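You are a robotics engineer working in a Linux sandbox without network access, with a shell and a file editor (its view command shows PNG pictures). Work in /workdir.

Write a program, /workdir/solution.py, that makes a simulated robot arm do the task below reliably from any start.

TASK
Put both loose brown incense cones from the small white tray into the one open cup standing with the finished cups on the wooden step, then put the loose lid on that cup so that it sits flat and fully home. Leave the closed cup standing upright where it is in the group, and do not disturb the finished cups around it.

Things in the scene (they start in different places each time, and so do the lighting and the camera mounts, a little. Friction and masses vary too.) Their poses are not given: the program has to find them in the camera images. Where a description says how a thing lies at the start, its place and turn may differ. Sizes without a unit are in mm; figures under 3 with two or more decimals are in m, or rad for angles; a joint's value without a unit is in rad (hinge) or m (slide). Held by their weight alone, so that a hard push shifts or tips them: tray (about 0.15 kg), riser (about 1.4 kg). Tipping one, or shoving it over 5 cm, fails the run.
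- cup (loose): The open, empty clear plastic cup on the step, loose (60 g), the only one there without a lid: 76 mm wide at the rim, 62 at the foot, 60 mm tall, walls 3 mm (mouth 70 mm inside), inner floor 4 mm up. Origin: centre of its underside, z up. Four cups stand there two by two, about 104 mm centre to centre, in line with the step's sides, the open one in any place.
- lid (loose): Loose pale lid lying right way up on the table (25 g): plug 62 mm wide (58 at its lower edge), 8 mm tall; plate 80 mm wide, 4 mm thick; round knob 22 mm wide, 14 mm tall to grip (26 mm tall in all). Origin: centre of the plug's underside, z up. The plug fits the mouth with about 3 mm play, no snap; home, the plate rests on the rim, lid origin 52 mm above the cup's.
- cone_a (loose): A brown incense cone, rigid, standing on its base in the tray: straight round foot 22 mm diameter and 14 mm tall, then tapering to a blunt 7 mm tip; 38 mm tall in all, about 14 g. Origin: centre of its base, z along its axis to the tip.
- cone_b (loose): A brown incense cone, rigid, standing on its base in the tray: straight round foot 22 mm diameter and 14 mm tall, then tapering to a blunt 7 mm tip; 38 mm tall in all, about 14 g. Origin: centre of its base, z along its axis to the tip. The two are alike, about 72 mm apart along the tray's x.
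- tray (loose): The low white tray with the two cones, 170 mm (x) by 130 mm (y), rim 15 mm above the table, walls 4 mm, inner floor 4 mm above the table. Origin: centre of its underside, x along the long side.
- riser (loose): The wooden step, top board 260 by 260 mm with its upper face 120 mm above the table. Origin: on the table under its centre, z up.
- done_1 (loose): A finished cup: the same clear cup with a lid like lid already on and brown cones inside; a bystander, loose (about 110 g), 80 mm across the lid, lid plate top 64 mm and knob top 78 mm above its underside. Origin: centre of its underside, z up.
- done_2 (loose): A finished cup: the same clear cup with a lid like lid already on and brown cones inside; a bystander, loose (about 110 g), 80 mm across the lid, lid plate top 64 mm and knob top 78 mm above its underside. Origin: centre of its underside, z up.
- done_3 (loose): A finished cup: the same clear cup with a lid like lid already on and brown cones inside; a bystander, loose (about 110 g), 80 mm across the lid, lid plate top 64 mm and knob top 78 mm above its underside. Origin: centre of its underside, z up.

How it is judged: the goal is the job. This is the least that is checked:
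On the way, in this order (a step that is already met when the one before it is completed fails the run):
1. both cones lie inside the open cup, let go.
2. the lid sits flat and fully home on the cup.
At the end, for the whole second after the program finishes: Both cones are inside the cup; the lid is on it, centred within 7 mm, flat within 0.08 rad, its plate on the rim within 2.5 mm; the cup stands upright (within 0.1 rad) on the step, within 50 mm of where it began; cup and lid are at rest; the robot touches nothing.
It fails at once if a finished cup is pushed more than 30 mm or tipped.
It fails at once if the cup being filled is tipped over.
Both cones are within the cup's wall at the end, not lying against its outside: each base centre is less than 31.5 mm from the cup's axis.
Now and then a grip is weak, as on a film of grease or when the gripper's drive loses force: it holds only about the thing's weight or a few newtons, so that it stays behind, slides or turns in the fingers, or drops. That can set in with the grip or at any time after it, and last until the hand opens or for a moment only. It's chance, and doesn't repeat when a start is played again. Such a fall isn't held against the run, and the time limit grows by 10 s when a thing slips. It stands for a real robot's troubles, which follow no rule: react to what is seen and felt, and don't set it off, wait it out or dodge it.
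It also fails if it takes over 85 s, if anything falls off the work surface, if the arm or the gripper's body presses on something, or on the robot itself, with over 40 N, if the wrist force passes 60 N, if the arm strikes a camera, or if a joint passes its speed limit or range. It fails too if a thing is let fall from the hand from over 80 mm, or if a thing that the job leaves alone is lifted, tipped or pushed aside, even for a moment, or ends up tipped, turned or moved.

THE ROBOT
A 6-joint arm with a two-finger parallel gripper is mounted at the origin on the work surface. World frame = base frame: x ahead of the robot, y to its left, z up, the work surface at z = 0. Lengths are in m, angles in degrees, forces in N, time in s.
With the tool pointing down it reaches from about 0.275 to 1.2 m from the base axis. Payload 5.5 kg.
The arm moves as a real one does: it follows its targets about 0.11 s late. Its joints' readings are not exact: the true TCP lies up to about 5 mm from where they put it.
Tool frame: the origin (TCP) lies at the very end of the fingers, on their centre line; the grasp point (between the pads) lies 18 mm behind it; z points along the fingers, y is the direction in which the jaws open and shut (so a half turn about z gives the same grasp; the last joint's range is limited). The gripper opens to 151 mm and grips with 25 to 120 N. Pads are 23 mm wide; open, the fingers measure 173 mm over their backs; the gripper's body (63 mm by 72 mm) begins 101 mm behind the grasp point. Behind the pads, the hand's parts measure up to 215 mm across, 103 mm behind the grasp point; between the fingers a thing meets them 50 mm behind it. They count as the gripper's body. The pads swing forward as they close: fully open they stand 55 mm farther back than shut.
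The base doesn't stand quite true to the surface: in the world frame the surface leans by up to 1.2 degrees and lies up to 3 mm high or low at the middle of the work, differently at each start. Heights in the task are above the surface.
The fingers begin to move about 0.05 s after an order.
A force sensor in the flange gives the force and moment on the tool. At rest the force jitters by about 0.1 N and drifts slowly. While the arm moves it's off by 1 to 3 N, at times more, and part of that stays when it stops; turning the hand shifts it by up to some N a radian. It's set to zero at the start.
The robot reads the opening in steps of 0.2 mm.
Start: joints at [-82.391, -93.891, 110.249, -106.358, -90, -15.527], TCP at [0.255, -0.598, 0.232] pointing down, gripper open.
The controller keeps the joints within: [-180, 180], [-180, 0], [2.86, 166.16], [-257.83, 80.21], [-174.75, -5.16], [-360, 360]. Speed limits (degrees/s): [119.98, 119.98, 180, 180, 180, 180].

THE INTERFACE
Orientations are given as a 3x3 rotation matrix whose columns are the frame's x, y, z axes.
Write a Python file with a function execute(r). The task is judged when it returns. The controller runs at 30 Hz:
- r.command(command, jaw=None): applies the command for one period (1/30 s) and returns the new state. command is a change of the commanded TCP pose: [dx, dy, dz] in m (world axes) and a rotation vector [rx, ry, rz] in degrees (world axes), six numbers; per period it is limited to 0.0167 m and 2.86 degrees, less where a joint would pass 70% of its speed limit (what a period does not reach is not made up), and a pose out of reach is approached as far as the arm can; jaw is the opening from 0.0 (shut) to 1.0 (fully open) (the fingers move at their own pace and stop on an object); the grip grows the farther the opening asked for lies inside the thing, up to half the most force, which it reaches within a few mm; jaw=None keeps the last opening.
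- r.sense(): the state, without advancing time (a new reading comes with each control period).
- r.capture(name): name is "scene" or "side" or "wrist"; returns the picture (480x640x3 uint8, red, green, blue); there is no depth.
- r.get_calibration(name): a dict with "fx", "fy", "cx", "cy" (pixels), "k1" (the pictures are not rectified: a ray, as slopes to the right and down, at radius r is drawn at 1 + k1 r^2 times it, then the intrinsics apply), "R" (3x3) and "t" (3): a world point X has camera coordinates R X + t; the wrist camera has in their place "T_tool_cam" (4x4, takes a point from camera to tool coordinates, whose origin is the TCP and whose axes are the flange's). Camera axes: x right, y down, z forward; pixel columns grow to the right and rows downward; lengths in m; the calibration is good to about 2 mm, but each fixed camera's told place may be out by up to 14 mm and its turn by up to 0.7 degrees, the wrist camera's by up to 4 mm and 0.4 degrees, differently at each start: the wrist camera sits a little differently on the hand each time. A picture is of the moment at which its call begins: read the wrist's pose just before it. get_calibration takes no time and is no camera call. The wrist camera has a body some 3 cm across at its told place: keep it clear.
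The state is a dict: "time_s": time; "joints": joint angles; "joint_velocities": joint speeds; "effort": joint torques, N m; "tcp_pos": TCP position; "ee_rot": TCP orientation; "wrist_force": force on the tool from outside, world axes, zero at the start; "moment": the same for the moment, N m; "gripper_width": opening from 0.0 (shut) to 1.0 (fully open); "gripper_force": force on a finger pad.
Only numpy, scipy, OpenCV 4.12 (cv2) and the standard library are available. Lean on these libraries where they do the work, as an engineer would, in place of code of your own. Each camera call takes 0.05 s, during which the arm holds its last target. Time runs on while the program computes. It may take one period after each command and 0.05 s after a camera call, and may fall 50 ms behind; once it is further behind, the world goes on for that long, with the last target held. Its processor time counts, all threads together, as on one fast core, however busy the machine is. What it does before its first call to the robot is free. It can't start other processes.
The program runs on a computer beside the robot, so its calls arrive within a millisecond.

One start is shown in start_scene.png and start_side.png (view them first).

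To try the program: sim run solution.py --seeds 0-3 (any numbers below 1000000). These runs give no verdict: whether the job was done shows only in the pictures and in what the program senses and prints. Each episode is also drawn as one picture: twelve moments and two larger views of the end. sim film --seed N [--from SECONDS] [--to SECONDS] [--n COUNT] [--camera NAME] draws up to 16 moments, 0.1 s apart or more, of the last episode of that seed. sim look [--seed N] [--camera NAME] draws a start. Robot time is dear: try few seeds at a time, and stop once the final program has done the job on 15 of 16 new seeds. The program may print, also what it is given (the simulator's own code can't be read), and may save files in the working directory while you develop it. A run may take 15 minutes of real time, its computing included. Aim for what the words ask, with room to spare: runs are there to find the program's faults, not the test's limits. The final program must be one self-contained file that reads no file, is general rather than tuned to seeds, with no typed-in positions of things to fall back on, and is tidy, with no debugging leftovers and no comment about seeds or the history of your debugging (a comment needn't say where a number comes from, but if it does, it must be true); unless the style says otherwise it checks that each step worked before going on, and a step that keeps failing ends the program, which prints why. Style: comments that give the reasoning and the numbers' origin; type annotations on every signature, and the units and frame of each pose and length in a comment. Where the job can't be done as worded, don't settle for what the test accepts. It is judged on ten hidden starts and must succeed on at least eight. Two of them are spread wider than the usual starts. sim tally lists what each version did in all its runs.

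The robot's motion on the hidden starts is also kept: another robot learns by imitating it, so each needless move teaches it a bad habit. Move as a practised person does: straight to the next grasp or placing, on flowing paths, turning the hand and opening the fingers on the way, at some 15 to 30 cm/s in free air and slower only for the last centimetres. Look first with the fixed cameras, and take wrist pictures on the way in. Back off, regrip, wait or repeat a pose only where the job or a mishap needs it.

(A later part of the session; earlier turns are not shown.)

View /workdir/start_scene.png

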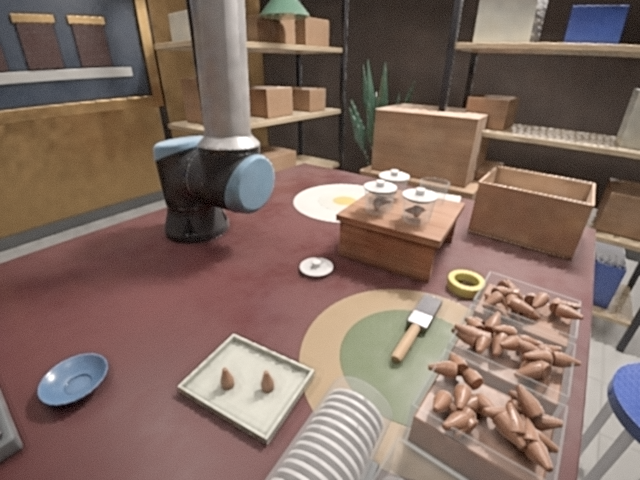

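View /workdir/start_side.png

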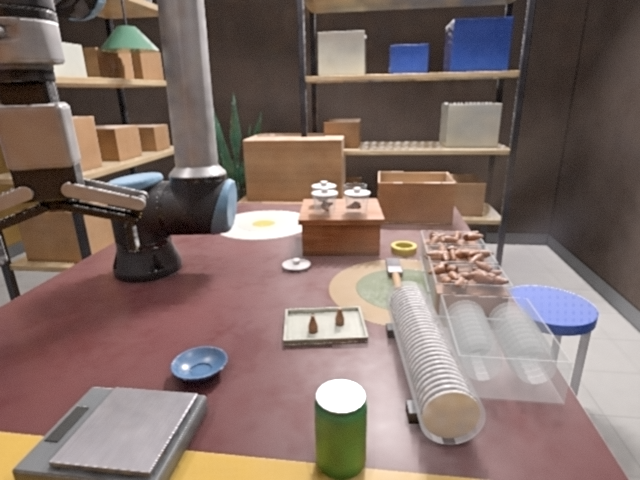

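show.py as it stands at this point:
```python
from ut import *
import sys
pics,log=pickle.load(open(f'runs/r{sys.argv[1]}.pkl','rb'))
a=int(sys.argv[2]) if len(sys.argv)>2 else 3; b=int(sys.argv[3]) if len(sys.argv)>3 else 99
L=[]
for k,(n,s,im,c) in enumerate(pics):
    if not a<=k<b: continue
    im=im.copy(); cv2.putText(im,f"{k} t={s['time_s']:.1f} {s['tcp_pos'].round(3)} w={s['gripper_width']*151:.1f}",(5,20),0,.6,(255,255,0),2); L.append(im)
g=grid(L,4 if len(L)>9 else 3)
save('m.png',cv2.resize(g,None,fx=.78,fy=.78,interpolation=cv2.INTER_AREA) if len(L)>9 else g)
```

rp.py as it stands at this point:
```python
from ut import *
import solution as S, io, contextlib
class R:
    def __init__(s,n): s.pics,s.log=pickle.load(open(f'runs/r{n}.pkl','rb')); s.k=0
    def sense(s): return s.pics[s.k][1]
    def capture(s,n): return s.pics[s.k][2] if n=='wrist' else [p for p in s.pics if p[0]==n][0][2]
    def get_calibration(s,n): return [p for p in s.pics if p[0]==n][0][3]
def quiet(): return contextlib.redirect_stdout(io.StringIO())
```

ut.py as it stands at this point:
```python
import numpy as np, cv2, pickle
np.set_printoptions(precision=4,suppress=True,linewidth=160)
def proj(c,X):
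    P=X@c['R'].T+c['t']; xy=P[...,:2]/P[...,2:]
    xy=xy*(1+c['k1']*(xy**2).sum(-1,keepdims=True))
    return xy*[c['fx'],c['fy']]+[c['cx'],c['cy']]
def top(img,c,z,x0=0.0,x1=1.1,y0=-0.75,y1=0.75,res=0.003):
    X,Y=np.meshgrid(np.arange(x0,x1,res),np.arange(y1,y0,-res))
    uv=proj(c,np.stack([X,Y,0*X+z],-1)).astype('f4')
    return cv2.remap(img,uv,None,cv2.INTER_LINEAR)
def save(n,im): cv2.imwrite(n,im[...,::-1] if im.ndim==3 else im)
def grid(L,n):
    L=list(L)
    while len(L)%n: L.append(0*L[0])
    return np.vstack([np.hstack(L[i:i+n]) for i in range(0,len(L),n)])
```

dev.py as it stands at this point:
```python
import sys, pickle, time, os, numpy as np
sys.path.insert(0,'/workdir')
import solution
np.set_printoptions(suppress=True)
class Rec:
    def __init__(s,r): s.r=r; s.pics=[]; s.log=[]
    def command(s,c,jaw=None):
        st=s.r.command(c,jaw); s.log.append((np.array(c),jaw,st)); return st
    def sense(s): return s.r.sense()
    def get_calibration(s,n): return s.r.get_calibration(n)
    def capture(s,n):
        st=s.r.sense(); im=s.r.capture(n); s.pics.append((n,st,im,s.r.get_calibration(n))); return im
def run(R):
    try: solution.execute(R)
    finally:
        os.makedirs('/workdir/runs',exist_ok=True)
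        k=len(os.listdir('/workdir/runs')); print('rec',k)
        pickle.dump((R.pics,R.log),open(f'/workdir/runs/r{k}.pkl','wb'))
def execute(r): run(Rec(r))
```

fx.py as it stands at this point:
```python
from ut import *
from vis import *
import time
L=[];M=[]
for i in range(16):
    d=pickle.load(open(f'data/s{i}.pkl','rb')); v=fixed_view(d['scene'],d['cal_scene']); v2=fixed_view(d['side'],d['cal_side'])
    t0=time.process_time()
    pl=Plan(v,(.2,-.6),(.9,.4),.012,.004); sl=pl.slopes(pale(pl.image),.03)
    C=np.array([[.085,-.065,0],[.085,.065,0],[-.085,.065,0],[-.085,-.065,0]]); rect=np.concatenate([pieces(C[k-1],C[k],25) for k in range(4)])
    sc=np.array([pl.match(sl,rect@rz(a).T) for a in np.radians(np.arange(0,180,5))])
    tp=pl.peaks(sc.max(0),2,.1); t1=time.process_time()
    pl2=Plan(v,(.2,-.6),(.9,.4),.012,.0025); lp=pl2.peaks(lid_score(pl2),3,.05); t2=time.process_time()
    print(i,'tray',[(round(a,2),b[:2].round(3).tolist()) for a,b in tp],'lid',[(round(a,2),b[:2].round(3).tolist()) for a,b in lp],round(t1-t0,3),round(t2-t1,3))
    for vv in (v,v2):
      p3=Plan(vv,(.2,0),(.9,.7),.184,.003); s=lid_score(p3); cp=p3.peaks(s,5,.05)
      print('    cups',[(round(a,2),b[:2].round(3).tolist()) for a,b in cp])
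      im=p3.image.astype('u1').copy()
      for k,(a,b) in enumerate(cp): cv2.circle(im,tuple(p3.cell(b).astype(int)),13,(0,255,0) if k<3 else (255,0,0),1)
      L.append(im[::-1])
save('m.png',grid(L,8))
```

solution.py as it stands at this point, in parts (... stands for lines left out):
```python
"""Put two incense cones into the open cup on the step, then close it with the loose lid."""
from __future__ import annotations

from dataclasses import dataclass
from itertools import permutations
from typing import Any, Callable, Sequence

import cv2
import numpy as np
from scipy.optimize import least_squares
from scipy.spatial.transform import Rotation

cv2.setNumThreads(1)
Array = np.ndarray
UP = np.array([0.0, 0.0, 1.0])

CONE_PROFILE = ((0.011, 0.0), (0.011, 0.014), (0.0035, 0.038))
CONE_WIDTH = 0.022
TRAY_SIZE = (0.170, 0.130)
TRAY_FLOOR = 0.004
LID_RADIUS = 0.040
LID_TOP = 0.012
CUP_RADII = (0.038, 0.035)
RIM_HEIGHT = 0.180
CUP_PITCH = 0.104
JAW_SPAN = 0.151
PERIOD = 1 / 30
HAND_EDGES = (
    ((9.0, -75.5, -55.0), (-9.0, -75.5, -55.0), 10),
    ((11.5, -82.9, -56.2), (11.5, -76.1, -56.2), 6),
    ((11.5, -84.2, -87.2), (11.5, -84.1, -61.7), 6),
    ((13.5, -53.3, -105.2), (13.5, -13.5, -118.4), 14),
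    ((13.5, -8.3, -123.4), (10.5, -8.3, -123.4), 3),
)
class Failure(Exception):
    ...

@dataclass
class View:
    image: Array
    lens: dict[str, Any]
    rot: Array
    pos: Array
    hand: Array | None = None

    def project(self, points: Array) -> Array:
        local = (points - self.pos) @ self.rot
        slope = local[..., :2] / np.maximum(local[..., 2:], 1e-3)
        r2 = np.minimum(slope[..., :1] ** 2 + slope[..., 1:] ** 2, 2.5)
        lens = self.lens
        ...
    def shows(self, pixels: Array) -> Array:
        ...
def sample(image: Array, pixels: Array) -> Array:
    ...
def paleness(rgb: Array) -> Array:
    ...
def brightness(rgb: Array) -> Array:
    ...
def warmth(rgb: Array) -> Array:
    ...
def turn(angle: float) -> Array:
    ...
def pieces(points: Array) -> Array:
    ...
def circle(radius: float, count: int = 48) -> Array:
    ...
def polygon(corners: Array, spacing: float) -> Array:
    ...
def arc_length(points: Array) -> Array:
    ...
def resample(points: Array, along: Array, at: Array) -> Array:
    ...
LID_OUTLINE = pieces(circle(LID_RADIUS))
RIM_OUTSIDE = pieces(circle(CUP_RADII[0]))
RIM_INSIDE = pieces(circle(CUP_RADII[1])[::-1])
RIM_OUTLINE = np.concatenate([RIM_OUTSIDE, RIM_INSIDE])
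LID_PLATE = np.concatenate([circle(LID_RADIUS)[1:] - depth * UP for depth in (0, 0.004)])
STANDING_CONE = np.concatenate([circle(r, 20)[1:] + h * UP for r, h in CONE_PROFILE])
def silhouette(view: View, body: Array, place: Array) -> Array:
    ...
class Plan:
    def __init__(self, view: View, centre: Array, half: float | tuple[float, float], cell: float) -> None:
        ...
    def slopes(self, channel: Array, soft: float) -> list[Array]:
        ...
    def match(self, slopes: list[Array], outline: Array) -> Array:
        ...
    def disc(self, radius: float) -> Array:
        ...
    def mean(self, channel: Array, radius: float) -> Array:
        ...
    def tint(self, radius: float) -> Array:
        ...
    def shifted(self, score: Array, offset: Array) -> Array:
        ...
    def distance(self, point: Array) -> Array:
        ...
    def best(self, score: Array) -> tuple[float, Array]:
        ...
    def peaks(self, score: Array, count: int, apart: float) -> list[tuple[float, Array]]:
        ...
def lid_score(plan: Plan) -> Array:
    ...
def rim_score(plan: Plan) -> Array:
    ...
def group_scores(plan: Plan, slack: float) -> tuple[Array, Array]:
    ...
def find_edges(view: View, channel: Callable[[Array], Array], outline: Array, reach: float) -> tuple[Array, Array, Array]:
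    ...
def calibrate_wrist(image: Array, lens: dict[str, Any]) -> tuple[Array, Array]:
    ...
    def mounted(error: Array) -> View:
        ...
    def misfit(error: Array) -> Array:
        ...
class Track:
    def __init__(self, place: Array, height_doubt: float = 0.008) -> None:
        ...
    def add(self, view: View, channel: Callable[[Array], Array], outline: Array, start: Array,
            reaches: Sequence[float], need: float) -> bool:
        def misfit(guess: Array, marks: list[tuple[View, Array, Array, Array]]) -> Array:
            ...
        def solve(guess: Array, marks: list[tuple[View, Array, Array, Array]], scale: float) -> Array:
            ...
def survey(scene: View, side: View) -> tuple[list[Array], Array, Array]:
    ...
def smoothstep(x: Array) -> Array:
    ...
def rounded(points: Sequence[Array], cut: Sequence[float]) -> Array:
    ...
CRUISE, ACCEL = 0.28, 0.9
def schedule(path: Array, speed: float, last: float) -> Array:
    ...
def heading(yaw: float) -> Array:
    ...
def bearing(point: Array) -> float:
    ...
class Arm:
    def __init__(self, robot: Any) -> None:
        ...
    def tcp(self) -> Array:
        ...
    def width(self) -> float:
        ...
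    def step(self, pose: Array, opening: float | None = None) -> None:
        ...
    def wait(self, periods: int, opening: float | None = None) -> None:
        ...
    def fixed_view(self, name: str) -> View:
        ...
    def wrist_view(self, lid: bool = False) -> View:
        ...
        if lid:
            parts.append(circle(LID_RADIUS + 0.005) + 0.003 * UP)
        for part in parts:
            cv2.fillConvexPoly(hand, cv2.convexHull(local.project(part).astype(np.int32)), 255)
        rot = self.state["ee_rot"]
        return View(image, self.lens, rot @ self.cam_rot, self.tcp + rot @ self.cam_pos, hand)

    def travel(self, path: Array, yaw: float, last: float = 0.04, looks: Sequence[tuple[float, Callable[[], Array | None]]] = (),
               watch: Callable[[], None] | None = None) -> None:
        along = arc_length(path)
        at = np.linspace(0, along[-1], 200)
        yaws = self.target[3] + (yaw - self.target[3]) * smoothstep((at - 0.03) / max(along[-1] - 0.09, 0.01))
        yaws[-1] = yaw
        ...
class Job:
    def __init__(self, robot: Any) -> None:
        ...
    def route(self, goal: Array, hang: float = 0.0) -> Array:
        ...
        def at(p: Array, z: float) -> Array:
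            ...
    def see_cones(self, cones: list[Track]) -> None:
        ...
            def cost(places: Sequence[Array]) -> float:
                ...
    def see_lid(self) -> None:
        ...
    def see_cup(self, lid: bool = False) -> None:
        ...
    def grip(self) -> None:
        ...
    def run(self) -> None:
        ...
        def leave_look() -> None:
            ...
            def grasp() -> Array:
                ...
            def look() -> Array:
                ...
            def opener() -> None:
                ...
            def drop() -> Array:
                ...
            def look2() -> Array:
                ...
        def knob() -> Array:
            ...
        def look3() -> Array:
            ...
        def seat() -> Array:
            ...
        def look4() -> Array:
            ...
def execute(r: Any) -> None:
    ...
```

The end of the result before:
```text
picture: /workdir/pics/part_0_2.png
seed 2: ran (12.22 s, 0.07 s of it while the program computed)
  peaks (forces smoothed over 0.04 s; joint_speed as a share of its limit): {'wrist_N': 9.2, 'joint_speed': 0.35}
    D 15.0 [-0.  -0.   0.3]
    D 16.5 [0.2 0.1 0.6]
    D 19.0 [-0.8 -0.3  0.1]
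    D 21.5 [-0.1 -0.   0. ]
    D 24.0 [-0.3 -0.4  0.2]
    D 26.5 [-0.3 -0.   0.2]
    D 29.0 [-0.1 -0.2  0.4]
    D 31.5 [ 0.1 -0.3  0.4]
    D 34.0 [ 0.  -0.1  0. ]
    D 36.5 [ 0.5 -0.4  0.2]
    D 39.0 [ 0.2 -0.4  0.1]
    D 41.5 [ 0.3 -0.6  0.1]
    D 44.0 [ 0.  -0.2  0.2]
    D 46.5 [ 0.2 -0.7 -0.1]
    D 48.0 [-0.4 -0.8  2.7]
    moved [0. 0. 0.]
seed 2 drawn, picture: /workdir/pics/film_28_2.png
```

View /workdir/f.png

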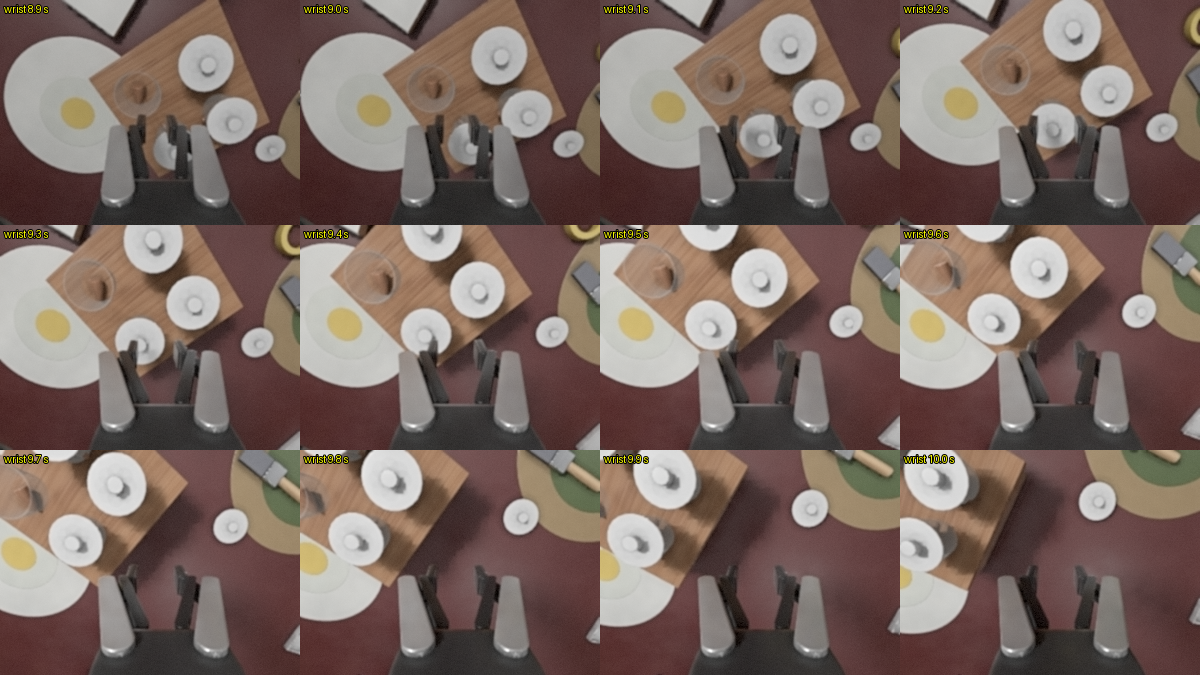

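```bash
cd /workdir; python3 show.py 10 6; python3 - <<'E'
from rp import *
r=R(10); j=S.Job(r)
for r.k in (6,7,8): j.see_cup()
j.cup.marks=[]; r.k=10; j.see_cup()
E
```

View /workdir/m.png

```text
hand [ 2.   0.2  0.9  5.7  1.4 -2.6] 0.8717948717948718
survey tray 0.84 cones 0.36 0.36 lid 0.86 group 3.86/2.87 [[0.451, -0.393, 0.004], [0.395, -0.375, 0.004]] [0.535 0.05  0.012] [0.385 0.433 0.18 ]
  rims [0.52, 0.12, 0.12]
  rim 0.52
   fit 0.66 [413.4 426.3 183.7   0. ] [413.4 426.3 183.7  -0. ]
  rim 0.76
   fit 0.98 [413.8 426.6 183.1   0.1] [413.7 426.5 183.3   0.1]
  rim 0.52
   fit 0.67 [413.6 426.1 183.2   0.2] [413.7 426.3 183.7   0.2]
  rims [0.11, 0.11, 0.11]
  rim 0.11
```

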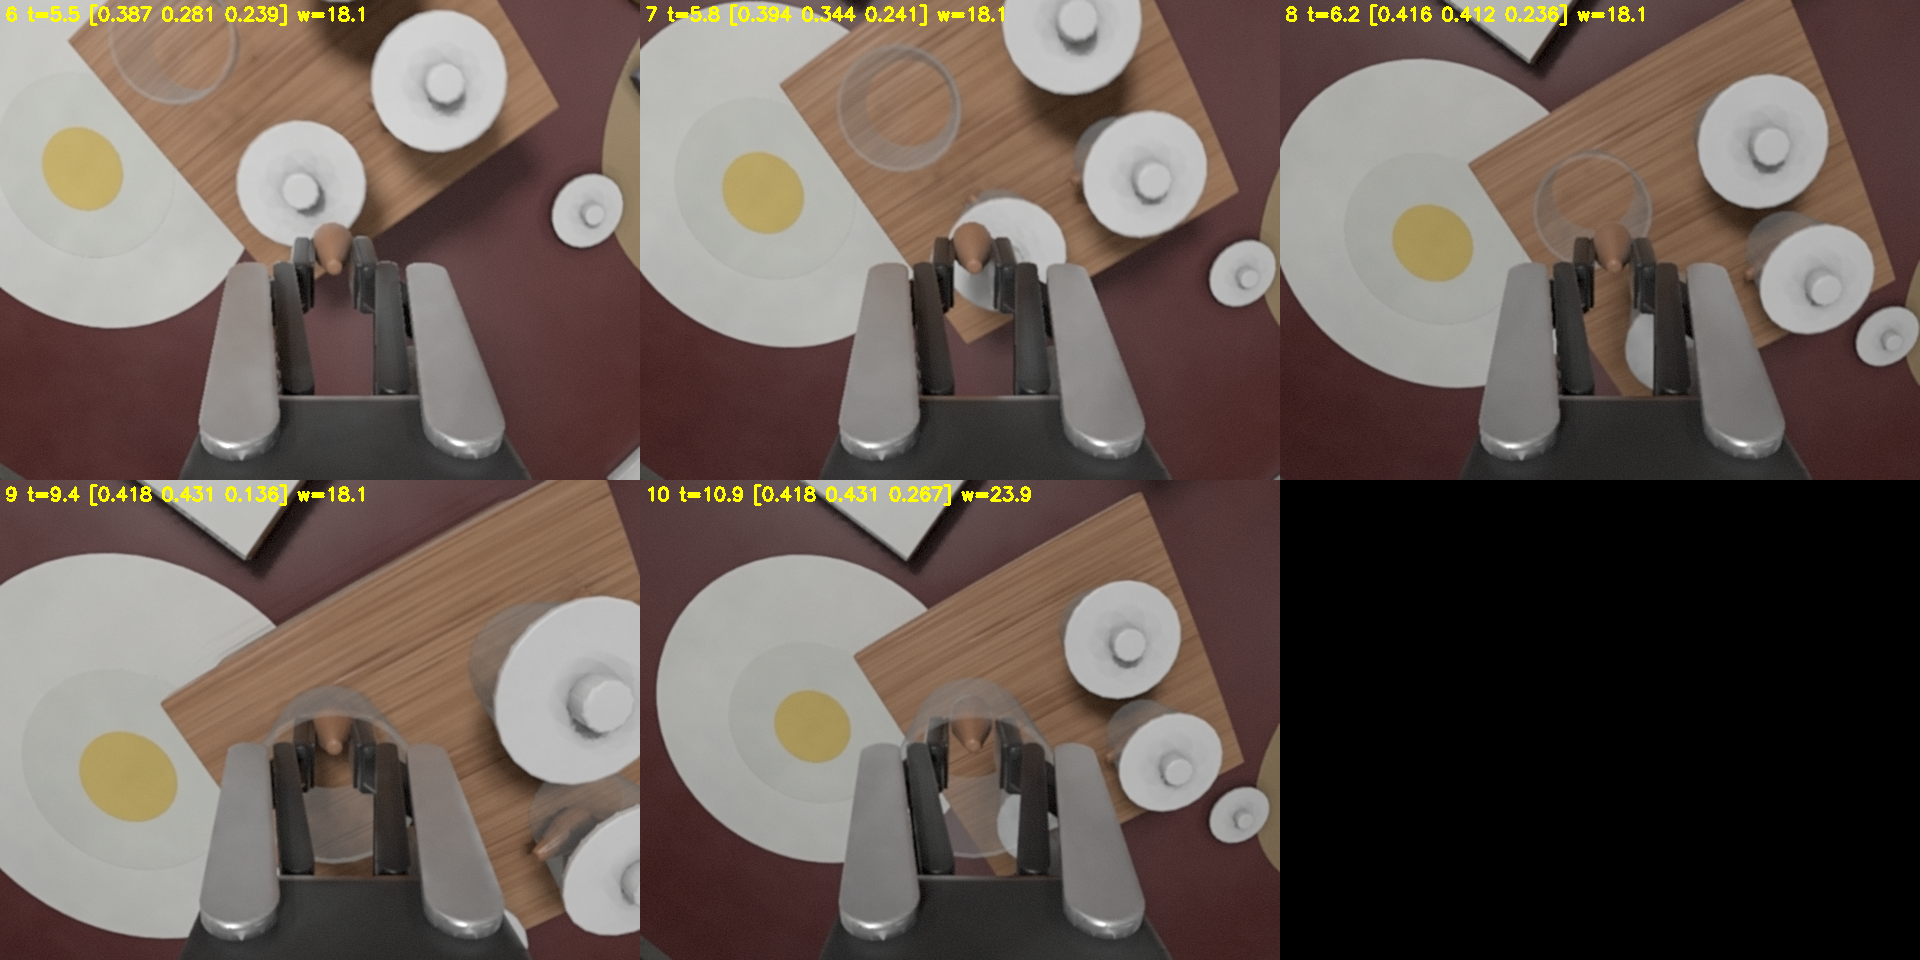

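```bash
cd /workdir; python3 -c "
from ut import *
for n,t0 in ((4,8.03),(3,7.58),(3,15.07),(4,18.72)):
  pics,log=pickle.load(open(f'runs/r{n}.pkl','rb')); print(n)
  for c,j,s in log:
    if t0-.15<s['time_s']<t0+.25: print(round(s['time_s'],2),j,s['tcp_pos']*1000,s['wrist_force'].round(1),round(s['gripper_width']*151,1),round(s['gripper_force'],1))
  w=np.array([[s['time_s'],s['gripper_width']*151,s['gripper_force']] for c,j,s in log]); m=(w[:,0]>t0-4.4)&(w[:,0]<t0); print(w[m][::5].round(1).tolist())
"; python3 show.py 4 6 17
```

View /workdir/m.png

```text
4
7.9 None [417.6539 430.8024 167.7928] [-2.7  2.4 -0.4] 16.6 61.1
7.93 None [417.6503 430.8019 165.9174] [-2.3  2.6 -0.3] 16.6 61.1
7.97 None [417.6444 430.7947 164.3252] [-1.8  2.7 -0.1] 16.6 61.1
8.0 None [417.623  430.7822 163.0793] [-1.7  2.9 -0.3] 16.6 61.1
8.03 None [417.5886 430.7613 162.2845] [-1.9  3.2 -0.3] 16.6 61.1
8.07 0.17218543046357615 [417.5974 430.7679 161.8814] [-1.9  3.5  0.1] 16.6 61.1
8.1 0.17218543046357615 [417.6368 430.7871 161.7059] [-1.7  3.   0.5] 18.1 41.9
8.13 0.17218543046357615 [417.6749 430.8114 161.6425] [-1.9  3.2  0.4] 22.8 0.0
8.17 0.17218543046357615 [417.7176 430.8365 161.6374] [-1.7  3.   0.4] 25.7 0.0
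8.2 0.17218543046357615 [417.7473 430.8495 161.647 ] [-1.7  3.2  0.5] 25.9 0.0
8.23 None [417.7618 430.8636 161.6629] [-1.8  3.2  0.5] 25.9 0.0
8.27 None [417.7251 430.8462 161.7711] [-2.2  3.2 -0.3] 25.9 0.0
[[3.6, 19.0, 33.9], [3.8, 16.6, 60.9], [4.0, 16.6, 61.1], [4.2, 16.6, 61.1], [4.3, 16.6, 61.1], [4.5, 16.6, 61.1], [4.6, 16.6, 61.1], [4.8, 16.6, 61.1], [5.0, 16.6, 61.1], [5.2, 16.6, 61.1], [5.3, 16.6, 61.1], [5.5, 16.6, 61.1], [5.6, 16.6, 61.1], [5.8, 16.6, 61.1], [6.0, 16.6, 61.1], [6.2, 16.6, 61.1], [6.3, 16.6, 61.1], [6.5, 16.6, 61.1], [6.6, 16.6, 61.1], [6.9, 16.6, 61.1], [7.1, 16.6, 61.1], [7.2, 16.6, 61.1], [7.5, 16.6, 61.1], [7.6, 16.6, 61.1], [7.8, 16.6, 61.1], [8.0, 16.6, 61.1]]
3
7.45 None [447.7498 232.3436 160.0427] [-2.8 -0.  -0.5] 15.9 64.7
7.48 None [447.7455 232.3462 158.169 ] [-2.3 -0.2 -0.8] 15.9 64.7
7.52 None [447.7385 232.3396 156.5394] [-2.  -0.1 -1.4] 15.9 64.7
7.55 None [447.7083 232.3324 155.2767] [-2.3 -0.4 -1.6] 15.9 64.7
7.58 None [447.6756 232.3235 154.4779] [-2.4 -0.6 -1. ] 15.9 64.7
7.62 0.17218543046357615 [447.6779 232.3293 154.0567] [-2.5 -0.4 -0.6] 15.9 64.7
7.65 0.17218543046357615 [447.7196 232.3354 153.8747] [-2.5 -0.5 -0.3] 17.7 46.7
7.68 0.17218543046357615 [447.7688 232.3441 153.809 ] [-2.7 -0.2  0.1] 22.4 0.0
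7.72 0.17218543046357615 [447.8158 232.3535 153.8034] [-2.6 -0.4 -0. ] 25.7 0.0
7.75 0.17218543046357615 [447.8459 232.3513 153.8065] [-2.4 -0.3 -0.1] 25.9 0.0
7.78 None [447.8572 232.3635 153.812 ] [-2.6  0.2 -0.2] 25.9 0.0
7.82 None [447.8257 232.3526 153.9286] [-2.4 -0.5 -0.4] 25.9 0.0
[[3.2, 46.0, 0.0], [3.4, 46.0, 0.0], [3.5, 46.0, 0.0], [3.7, 46.0, 0.0], [3.9, 46.0, 0.0], [4.0, 46.0, 0.0], [4.2, 46.0, 8.0], [4.4, 46.0, 0.0], [4.5, 34.3, 0.0], [4.7, 16.6, 60.7], [4.9, 16.6, 61.1], [5.0, 16.6, 61.1], [5.2, 16.6, 61.1], [5.4, 16.6, 61.1], [5.5, 16.6, 60.8], [5.7, 17.5, 45.2], [5.9, 15.9, 64.6], [6.0, 15.9, 64.6], [6.2, 15.9, 64.7], [6.4, 15.9, 64.7], [6.6, 15.9, 64.7], [6.8, 15.9, 64.7], [7.0, 15.9, 64.7], [7.2, 15.9, 64.7], [7.4, 15.9, 64.7], [7.5, 15.9, 64.7]]
3
14.93 None [437.2506 227.0329 160.4219] [-3.1 -0.6 -0.4] 21.5 2.5
14.97 None [437.2499 227.0325 158.5962] [-3.2  0.1 -0.8] 21.5 2.5
15.0 None [437.2465 227.0317 157.026 ] [-2.7 -0.4 -1. ] 21.5 2.5
15.03 None [437.2109 227.03   155.7675] [-3.  -0.7 -1.6] 21.5 2.5
15.07 None [437.1736 227.0217 154.9689] [-2.9 -0.8 -1. ] 21.5 2.5
15.1 0.17218543046357615 [437.181  227.0248 154.5545] [-2.8 -0.7 -0.4] 21.5 2.5
15.13 0.17218543046357615 [437.2239 227.0277 154.3738] [-2.7 -0.4 -0.2] 22.8 0.0
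15.17 0.17218543046357615 [437.2818 227.0332 154.3203] [-2.5 -0.3  0. ] 25.7 0.0
15.2 0.17218543046357615 [437.3207 227.0382 154.3039] [-2.5 -0.6 -0.1] 25.9 0.0
15.23 0.17218543046357615 [437.3492 227.0467 154.3073] [-2.7 -0.5 -0.3] 25.9 0.0
15.27 None [437.3622 227.0471 154.3094] [-2.5 -0.5  0. ] 25.9 0.0
15.3 None [437.3242 227.0447 154.4254] [-2.6 -0.6 -0.6] 25.9 0.0
[[10.7, 46.0, 0.0], [10.8, 46.0, 0.0], [11.0, 46.0, 0.0], [11.2, 46.0, 0.0], [11.4, 46.0, 0.0], [11.5, 46.0, 0.0], [11.7, 46.0, 0.0], [11.8, 46.0, 0.0], [12.0, 23.7, 0.0], [12.2, 16.6, 61.0], [12.4, 16.4, 61.2], [12.5, 16.4, 61.2], [12.7, 16.4, 60.7], [12.8, 21.5, 2.6], [13.0, 21.5, 2.5], [13.2, 21.5, 2.5], [13.4, 21.5, 2.5], [13.5, 21.5, 2.5], [13.7, 21.5, 2.5], [13.9, 21.5, 2.5], [14.1, 21.5, 2.5], [14.3, 21.5, 2.5], [14.5, 21.5, 2.5], [14.7, 21.5, 2.5], [14.8, 21.5, 2.5], [15.0, 21.5, 2.5]]
4
18.58 None [409.2184 421.8901 167.8232] [-1.8  3.5 -0.4] 15.9 61.4
18.62 None [409.215  421.8891 165.931 ] [-2.2  2.9 -0.5] 15.9 61.4
18.65 None [409.2113 421.8867 164.3253] [-1.5  2.9 -0.2] 15.9 61.4
18.68 None [409.1941 421.8723 163.074 ] [-1.2  2.9 -0.6] 15.9 61.4
18.72 None [409.1612 421.8466 162.2701] [-1.7  3.1 -0.7] 15.9 61.4
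18.75 0.17218543046357615 [409.168  421.8528 161.8633] [-1.7  3.1 -0.4] 15.9 61.4
18.78 0.17218543046357615 [409.2003 421.874  161.6796] [-1.7  3.3 -0. ] 17.7 43.9
18.82 0.17218543046357615 [409.2441 421.9028 161.6227] [-1.6  3.3  0.2] 22.4 0.0
18.85 0.17218543046357615 [409.283  421.9252 161.6167] [-1.6  3.2  0.2] 25.7 0.0
18.88 0.17218543046357615 [409.3108 421.938  161.6246] [-1.7  3.2  0.1] 25.9 0.0
18.92 None [409.3277 421.9486 161.6329] [-1.8  3.3  0.2] 25.9 0.0
18.95 None [409.3    421.9313 161.7507] [-1.7  3.5 -0.5] 25.9 0.0
[[14.3, 16.2, 61.1], [14.5, 15.9, 61.4], [14.7, 15.9, 61.4], [14.8, 15.9, 61.4], [15.0, 15.9, 61.4], [15.2, 15.9, 61.4], [15.3, 15.9, 61.4], [15.5, 15.9, 61.4], [15.7, 15.9, 61.4], [15.8, 15.9, 61.4], [16.0, 15.9, 61.4], [16.2, 15.9, 61.4], [16.3, 15.9, 61.4], [16.5, 15.9, 61.4], [16.7, 15.9, 61.4], [16.8, 15.9, 61.4], [17.0, 15.9, 61.4], [17.2, 15.9, 61.4], [17.3, 15.9, 61.4], [17.6, 15.9, 61.4], [17.8, 15.9, 61.4], [17.9, 15.9, 61.4], [18.2, 15.9, 61.4], [18.3, 15.9, 61.4], [18.5, 15.9, 61.4], [18.6, 15.9, 61.4]]
```

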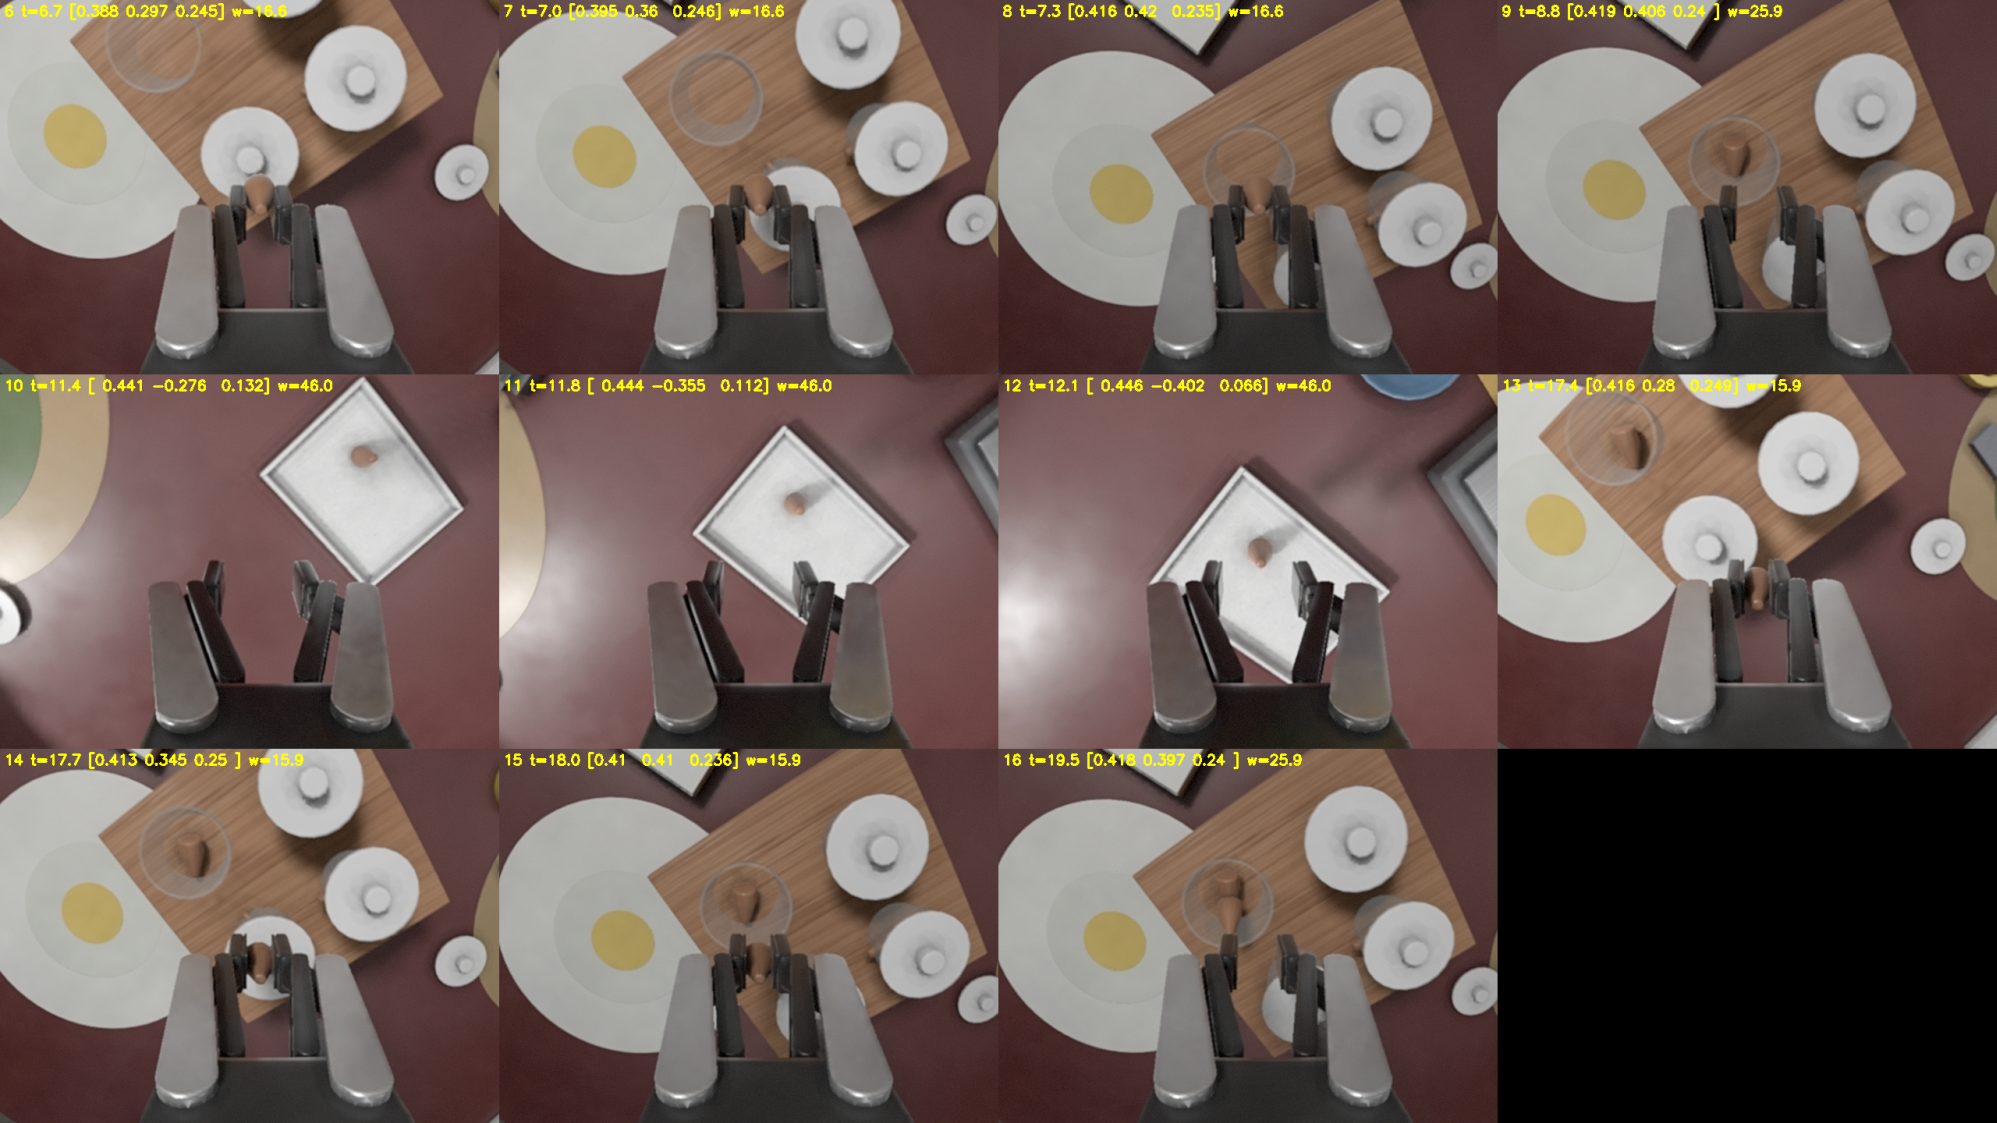

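```bash
cd /workdir; cat > t4.py <<'E'
from rp import *
L=[]
for n in range(0,6):
    r=R(n)
    with quiet():
        j=S.Job(r)
        for r.k in(6,7,8): j.see_cup()
    c=j.cup.place-.048*S.UP
    def P(k):
        r.k=k; return S.Plan(j.arm.wrist_view(k==20),c,.04,.001)
    out=[]
    for a,b in ((6,9),(7,9),(13,16),(14,16),(14,20),(6,7),(7,8),(9,14),(13,14),(16,20)):
        A,B=P(a),P(b); m=(A.seen&B.seen&(A.distance(c)<.027)).astype('f4')
        d=cv2.GaussianBlur(np.log((B.rgb[...,0]+10)/(A.rgb[...,0]+10)),(0,0),1.2)
        ring=A.seen&B.seen&(A.distance(c)<.04)
        d=np.abs(d-np.median(d[ring]))*m
        v,p=A.best(A.mean(d,.012)); out.append(round(v,3))
        L.append(np.vstack([A.rgb,B.rgb,np.dstack([np.clip(d*800,0,255)]*3)]).astype('u1'))
    print(n,out[:5],out[5:])
save('m.png',cv2.resize(grid(L,20),None,fx=1.2,fy=1.2))
E
python3 t4.py
```

View /workdir/m.png

```text
0 [0.396, 0.403, 0.453, 0.472, 0.644] [0.024, 0.131, 0.147, 0.159, 0.234]
1 [0.398, 0.404, 0.457, 0.481, 0.635] [0.026, 0.135, 0.141, 0.162, 0.23]
2 [0.262, 0.274, 0.437, 0.398, 0.452] [0.05, 0.036, 0.073, 0.139, 0.176]
3 [0.338, 0.329, 0.264, 0.195, 0.376] [0.048, 0.021, 0.115, 0.113, 0.274]
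4 [0.286, 0.299, 0.331, 0.287, 0.249] [0.022, 0.023, 0.115, 0.108, 0.265]
5 [0.227, 0.231, 0.254, 0.265, 0.357] [0.021, 0.13, 0.075, 0.069, 0.153]
```

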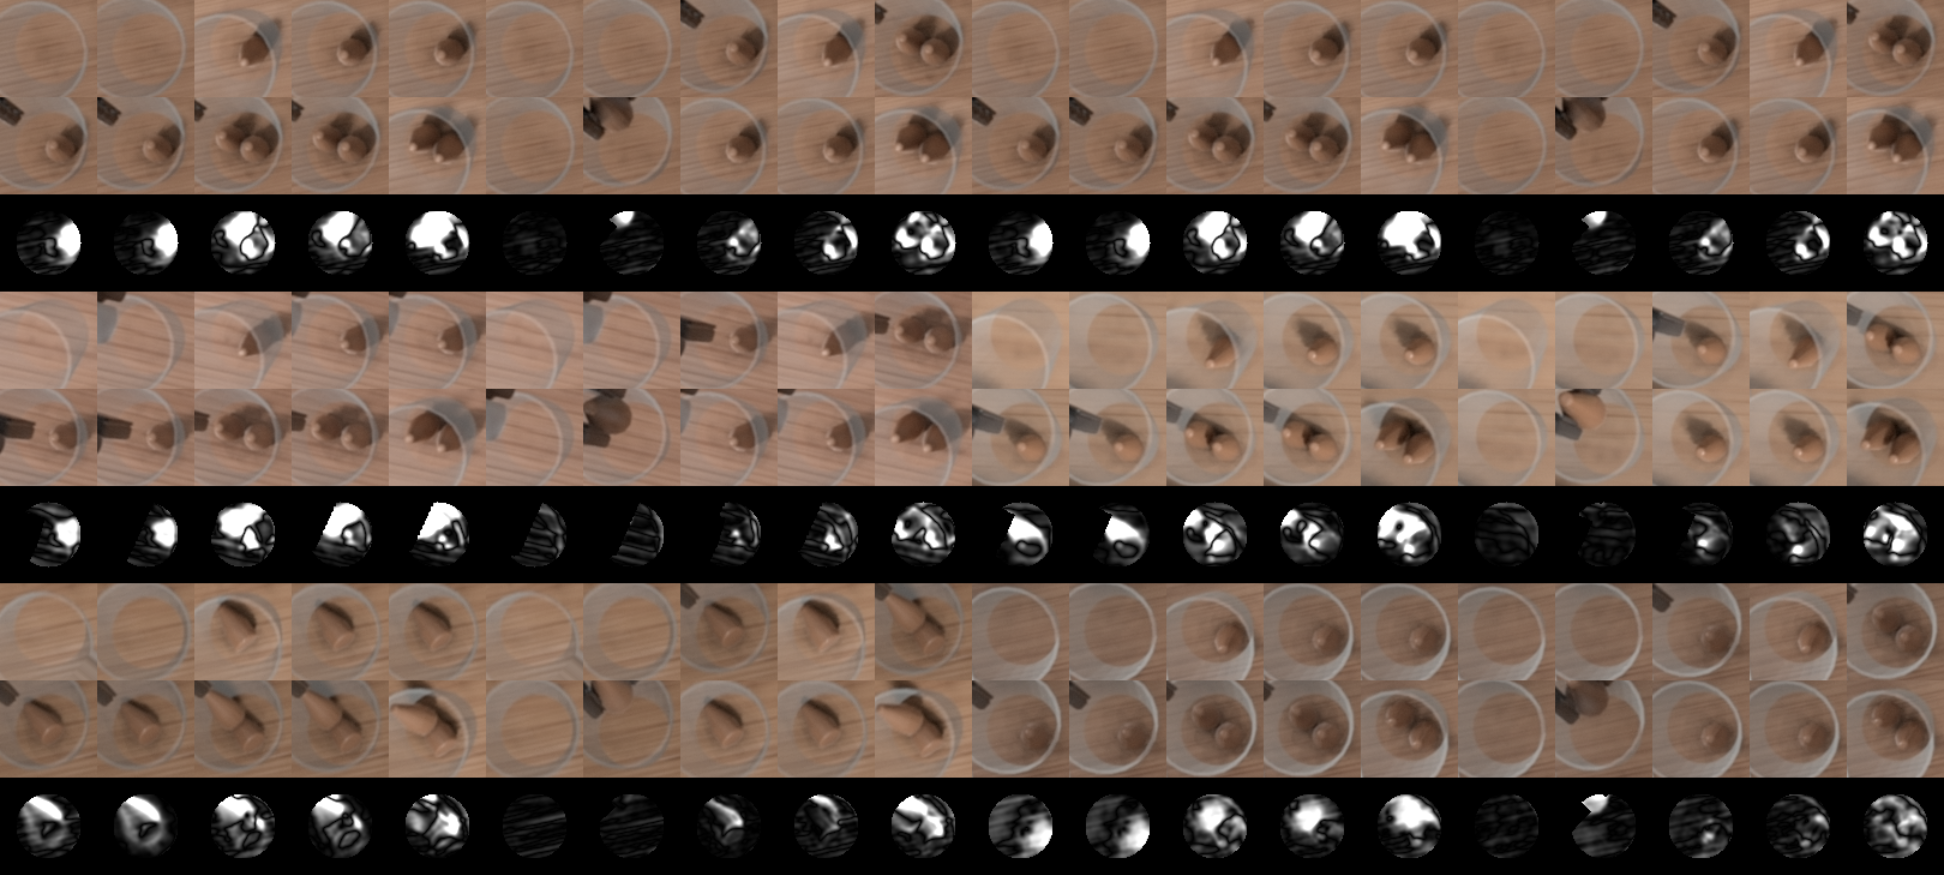

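```bash
cd /workdir; cp solution.py v1.py; cat > solution.py <<'E'
"""Put two incense cones into the open cup on the step, then close it with the loose lid.

The fixed cameras give rough places (a few cm). Wrist pictures taken on the way in refine them to
about a millimetre, after the wrist camera's mount has been calibrated on the hand's own outline.
The grip is felt throughout each carry, and a thing that slips is searched for and fetched again.

Conventions: lengths in m, angles in rad, forces in N. Points are in the world (base) frame unless
a comment names another. The hand always points down, so its pose is [x, y, z, yaw], yaw being the
direction of the tool's x axis (the wrist camera's side). Pixels are (column, row). An outline is
an (N, 2, 3) array of short directed pieces with the brighter side on their left, as seen.
"""
from __future__ import annotations

from collections import deque
from dataclasses import dataclass
from typing import Any, Callable, Iterator, Sequence

import cv2
import numpy as np
from scipy.optimize import least_squares
from scipy.spatial.transform import Rotation

cv2.setNumThreads(1)  # the processor time of all threads is counted

Array = np.ndarray
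Channel = Callable[[Array], Array]  # float RGB (..., 3) -> one value per pixel
UP = np.array([0.0, 0.0, 1.0])

# Sizes from the task description (m).
CONE_PROFILE = ((0.011, 0.0), (0.011, 0.014), (0.0035, 0.038))  # (radius, height above the base)
TRAY_SIZE, TRAY_RIM, TRAY_FLOOR = (0.170, 0.130), 0.015, 0.004
LID_RADIUS, LID_PLATE, LID_PLUG = 0.040, 0.004, 0.008
CUP_RADII, CUP_HEIGHT, CUP_PITCH = (0.038, 0.035), 0.060, 0.104  # radii: outside and inside the rim
STEP_SIZE, STEP_HEIGHT = 0.260, 0.120
JAW_SPAN = 0.151
PERIOD = 1 / 30  # s

# Grasps (m).
OPEN = 0.046  # 12 mm spare on each side of a 22 mm cone or knob
SQUEEZE = 0.017  # asked of the jaws on those 22 mm; measured to give about 40 N
LET_GO = 0.025  # frees a cone, yet leaves the fingers clear of the cup's wall
CONE_GRIP = 0.006  # TCP above a standing cone's base: the pads get 7 mm of its straight foot
KNOB_GRIP = 0.003  # TCP above the lid's plate: the pads get 10 mm of the knob
# Two cones fit side by side only 11 mm or more off the cup's axis, and the fingers cannot go that
# far out. So the cone sits off-centre in the 23 mm pads and the hand supplies the rest.
PAD_OFFSET, HAND_OFFSET = 0.0065, 0.0055
# TCP below the rim at release. The fingers widen to fill the mouth 37 mm behind their tips
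# (measured in pictures); DEEP leaves the cone about 18 mm to fall, so that it lands standing.
# SHALLOW keeps above a cone that is not where a tidy placing would have put it.
DEEP, SHALLOW = 0.031, 0.011

# Motion.
CRUISE, ACCEL, TURN_RATE = 0.28, 0.9, 1.2  # m/s, m/s^2, rad/s
CARRY_GAP = 0.060  # m from the rims up to whatever passes over them; the knobs take 18 mm of it
BUMP, TOUCH = 6.0, 3.0  # N upward; the sensor errs by about 3 N in motion, under 1 N when creeping
TRIES = 5  # mishaps with one thing before the program gives up

# Straight edges of the fully open hand's silhouette, the half at negative y: (from, to, samples),
# in mm in the tool frame. They were traced in start pictures, at the depth that makes the camera's
# mounting error average zero over many starts.
HAND_EDGES = (
    ((9.0, -75.5, -56.6), (-9.0, -75.5, -56.6), 10),  # pad, inner edge of the tip
    ((11.5, -82.9, -57.8), (11.5, -76.1, -57.8), 6),  # fingertip, front edge
    ((11.5, -84.2, -88.8), (11.5, -84.1, -63.3), 6),  # finger's back
    ((13.5, -53.3, -106.8), (13.5, -13.5, -120.0), 14),  # link, leading edge
    ((13.5, -8.3, -125.0), (10.5, -8.3, -125.0), 3),  # link, inner end
)
# The hand at the OPEN width as boxes, measured in pictures: (height above the fingertips at which
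# the box begins, half size along tool x, half size along tool y), in m.
HAND_BOXES = ((0.0, 0.012, 0.034), (0.037, 0.015, 0.042), (0.050, 0.025, 0.057), (0.119, 0.036, 0.042))


class Failure(Exception):
    """The job cannot go on; the message says why."""


class Mishap(Exception):
    """A step went wrong in a way that another try may mend."""

    def __init__(self, thing: Thing, why: str) -> None:
        super().__init__(f"{thing.name}: {why}")
        self.thing = thing


# --------------------------------------------------------------------------------------- geometry

def turn(angle: float) -> Array:
    """Rotation matrix about world z."""
    return Rotation.from_rotvec(angle * UP).as_matrix()


def heading(yaw: float) -> Array:
    """Horizontal unit vector."""
    return np.array([np.cos(yaw), np.sin(yaw), 0.0])


def bearing(vector: Array) -> float:
    """Direction of a vector about world z."""
    return float(np.arctan2(vector[1], vector[0]))


def half_turn_nearest(yaw: float, wanted: float) -> float:
    """The yaw plus the whole number of half turns that brings it nearest to `wanted`."""
    return float(yaw + np.pi * np.round((wanted - yaw) / np.pi))


def at_height(point: Array, z: float) -> Array:
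    """The point moved vertically to height z."""
    return np.append(point[:2], z)


def apart(points: Array, other: Array) -> Array:
    """Horizontal distance."""
    return np.hypot(points[..., 0] - other[0], points[..., 1] - other[1])


def smoothstep(x: Array) -> Array:
    """Rises from 0 to 1 over 0..1, with level ends."""
    x = np.clip(x, 0, 1)
    return x * x * (3 - 2 * x)


def arc_length(points: Array) -> Array:
    """Distance along a polyline at each of its points."""
    return np.append(0, np.cumsum(np.linalg.norm(np.diff(points, axis=0), axis=1)))


def resample(points: Array, along: Array, at: Array) -> Array:
    """Interpolates points, given at the parameters `along`, at the parameters `at`."""
    return np.stack([np.interp(at, along, column) for column in points.T], axis=1)


def circle(radius: float, count: int = 48) -> Array:
    """Closed anticlockwise ring of points about the origin, at z = 0."""
    angle = np.linspace(0, 2 * np.pi, count + 1)
    return radius * np.stack([np.cos(angle), np.sin(angle), 0 * angle], axis=1)


def pieces(points: Array) -> Array:
    """Outline that runs through the points."""
    return np.stack([points[:-1], points[1:]], axis=1)


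def polygon(corners: Array, spacing: float) -> Array:
    """Closed outline through the corners, in pieces about `spacing` long."""
    closed = np.vstack([corners, corners[:1]])
    along = arc_length(closed)
    return pieces(resample(closed, along, np.linspace(0, along[-1], round(along[-1] / spacing) + 1)))


def rectangle(size: Sequence[float], yaw: float) -> Array:
    """Anticlockwise outline of a rectangle about the origin."""
    corners = np.array([[1, -1, 0], [1, 1, 0], [-1, 1, 0], [-1, -1, 0]]) * (*size, 0) / 2
    return polygon(corners @ turn(yaw).T, 0.006)


# Models, each about its thing's reference point: the centre of the rim, of the plate's top face,
# of a standing cone's base. The bright plate blooms in the picture; drawing it 0.3 mm larger makes
# the height judged from its size agree with the height found by touch.
RIM_OUTSIDE, RIM_INSIDE = pieces(circle(CUP_RADII[0])), pieces(circle(CUP_RADII[1])[::-1])
LID_BODY = np.concatenate([circle(LID_RADIUS + 0.0003)[1:] - depth * UP for depth in (0, LID_PLATE)])
STANDING_CONE = np.concatenate([circle(radius, 20)[1:] + z * UP for radius, z in CONE_PROFILE])
# A fallen cone rests on its foot (axis level) or on its taper (dipping 17 degrees): split the
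# difference. Its reference point is on the ground 15 mm along the axis, where it is best gripped.
LYING_CONE = Rotation.from_euler("y", 98, degrees=True).apply(STANDING_CONE - 0.015 * UP) + 0.011 * UP


def cone_body(axis: float | None) -> Array:
    """Points on a cone that stands (None) or lies with its tip towards the yaw `axis`."""
    return STANDING_CONE if axis is None else LYING_CONE @ turn(axis).T


# --------------------------------------------------------------------------------------- pictures

def sample(image: Array, pixels: Array) -> Array:
    """Image values at fractional pixels (..., 2)."""
    grid = pixels.astype(np.float32).reshape(len(pixels), -1, 2)
    values = cv2.remap(image, grid, None, cv2.INTER_LINEAR, borderMode=cv2.BORDER_REPLICATE)
    return values.reshape(pixels.shape[:-1] + image.shape[2:])


def paleness(rgb: Array) -> Array:
    """High on white and on clear plastic, low on wood and table. The log cancels the exposure."""
    return np.log(np.minimum(np.minimum(rgb[..., 0], rgb[..., 1]), rgb[..., 2]) + 60)


def brightness(rgb: Array) -> Array:
    """High on any lit surface, low on the black fingers."""
    return np.log(np.maximum(np.maximum(rgb[..., 0], rgb[..., 1]), rgb[..., 2]) + 60)


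def warmth(rgb: Array) -> Array:
    """High on a brown cone, near zero on the white tray and on the shadows in it."""
    return (rgb[..., 0] - rgb[..., 2]) / 100


@dataclass
class View:
    """A picture with the camera that took it."""

    image: Array
    lens: dict[str, Any]
    rot: Array  # the camera's axes as columns, world frame
    pos: Array  # the camera's centre, world frame, m
    hand: Array | None = None  # mask of the pixels that the hand covers

    def project(self, points: Array) -> Array:
        """Pixels of world points, with the lens distortion."""
        local = (points - self.pos) @ self.rot
        slope = local[..., :2] / np.maximum(local[..., 2:], 1e-3)
        # Capped, or the distortion would fold far-off points back into the picture.
        r2 = np.minimum(slope[..., :1] ** 2 + slope[..., 1:] ** 2, 2.5)
        lens = self.lens
        return slope * (1 + lens["k1"] * r2) * (lens["fx"], lens["fy"]) + (lens["cx"], lens["cy"])

    def shows(self, pixels: Array) -> Array:
        """Which pixels lie in the picture and clear of the hand."""
        rows, columns = self.image.shape[:2]
        u, v = pixels[..., 0], pixels[..., 1]
        seen = (u > 3) & (u < columns - 4) & (v > 3) & (v < rows - 4)
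        return seen if self.hand is None else seen & (sample(self.hand, pixels) == 0)

    def slide(self, points: Array, z: float) -> Array:
        """World points moved along their lines of sight to height z."""
        return self.pos + (points - self.pos) * (z - self.pos[2]) / (points[..., 2:] - self.pos[2])

    def silhouette(self, body: Array, place: Array) -> Array:
        """Outline of a convex body standing at `place`, about the body's reference point."""
        flat = self.slide(body + place, place[2])[:, :2].astype(np.float32)
        return polygon(body[cv2.convexHull(flat, returnPoints=False)[:, 0]], 0.0025)


class Plan:
    """A picture redrawn as a map of a horizontal plane, where things in it have their true shape."""

    def __init__(self, view: View, centre: Array, half: float | tuple[float, float], cell: float) -> None:
        """The map reaches `half` m each way from the world point `centre`, in cells of `cell` m."""
        self.cell = cell
        counts = np.rint(np.broadcast_to(half, 2) / cell).astype(int)
        x, y = np.meshgrid(*(np.arange(-n, n + 1) * cell for n in counts))
        self.points = centre + np.dstack([x, y, 0 * x])
        pixels = view.project(self.points)
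        self.rgb = sample(view.image, pixels).astype(np.float32)
        self.seen = view.shows(pixels)

    def slopes(self, soft: float) -> list[Array]:
        """Direction in which the paleness rises. It saturates at `soft`, so faint edges count fully."""
        gx, gy = self._gradient(paleness(self.rgb))
        scale = self.seen / (cv2.magnitude(gx, gy) + np.float32(soft))
        return [gx * scale, gy * scale]

    def creases(self, soft: float) -> list[Array]:
        """Colour edges of either sign, as doubled angles. Hue outweighs shade, to ignore shadows."""
        logs = np.log(self.rgb + 10)
        grey = logs.mean(axis=2, keepdims=True)
        gx, gy = self._gradient(3 * (logs - grey) + 0.6 * grey)
        xx, yy, xy = (product.mean(axis=2) for product in (gx * gx, gy * gy, gx * gy))
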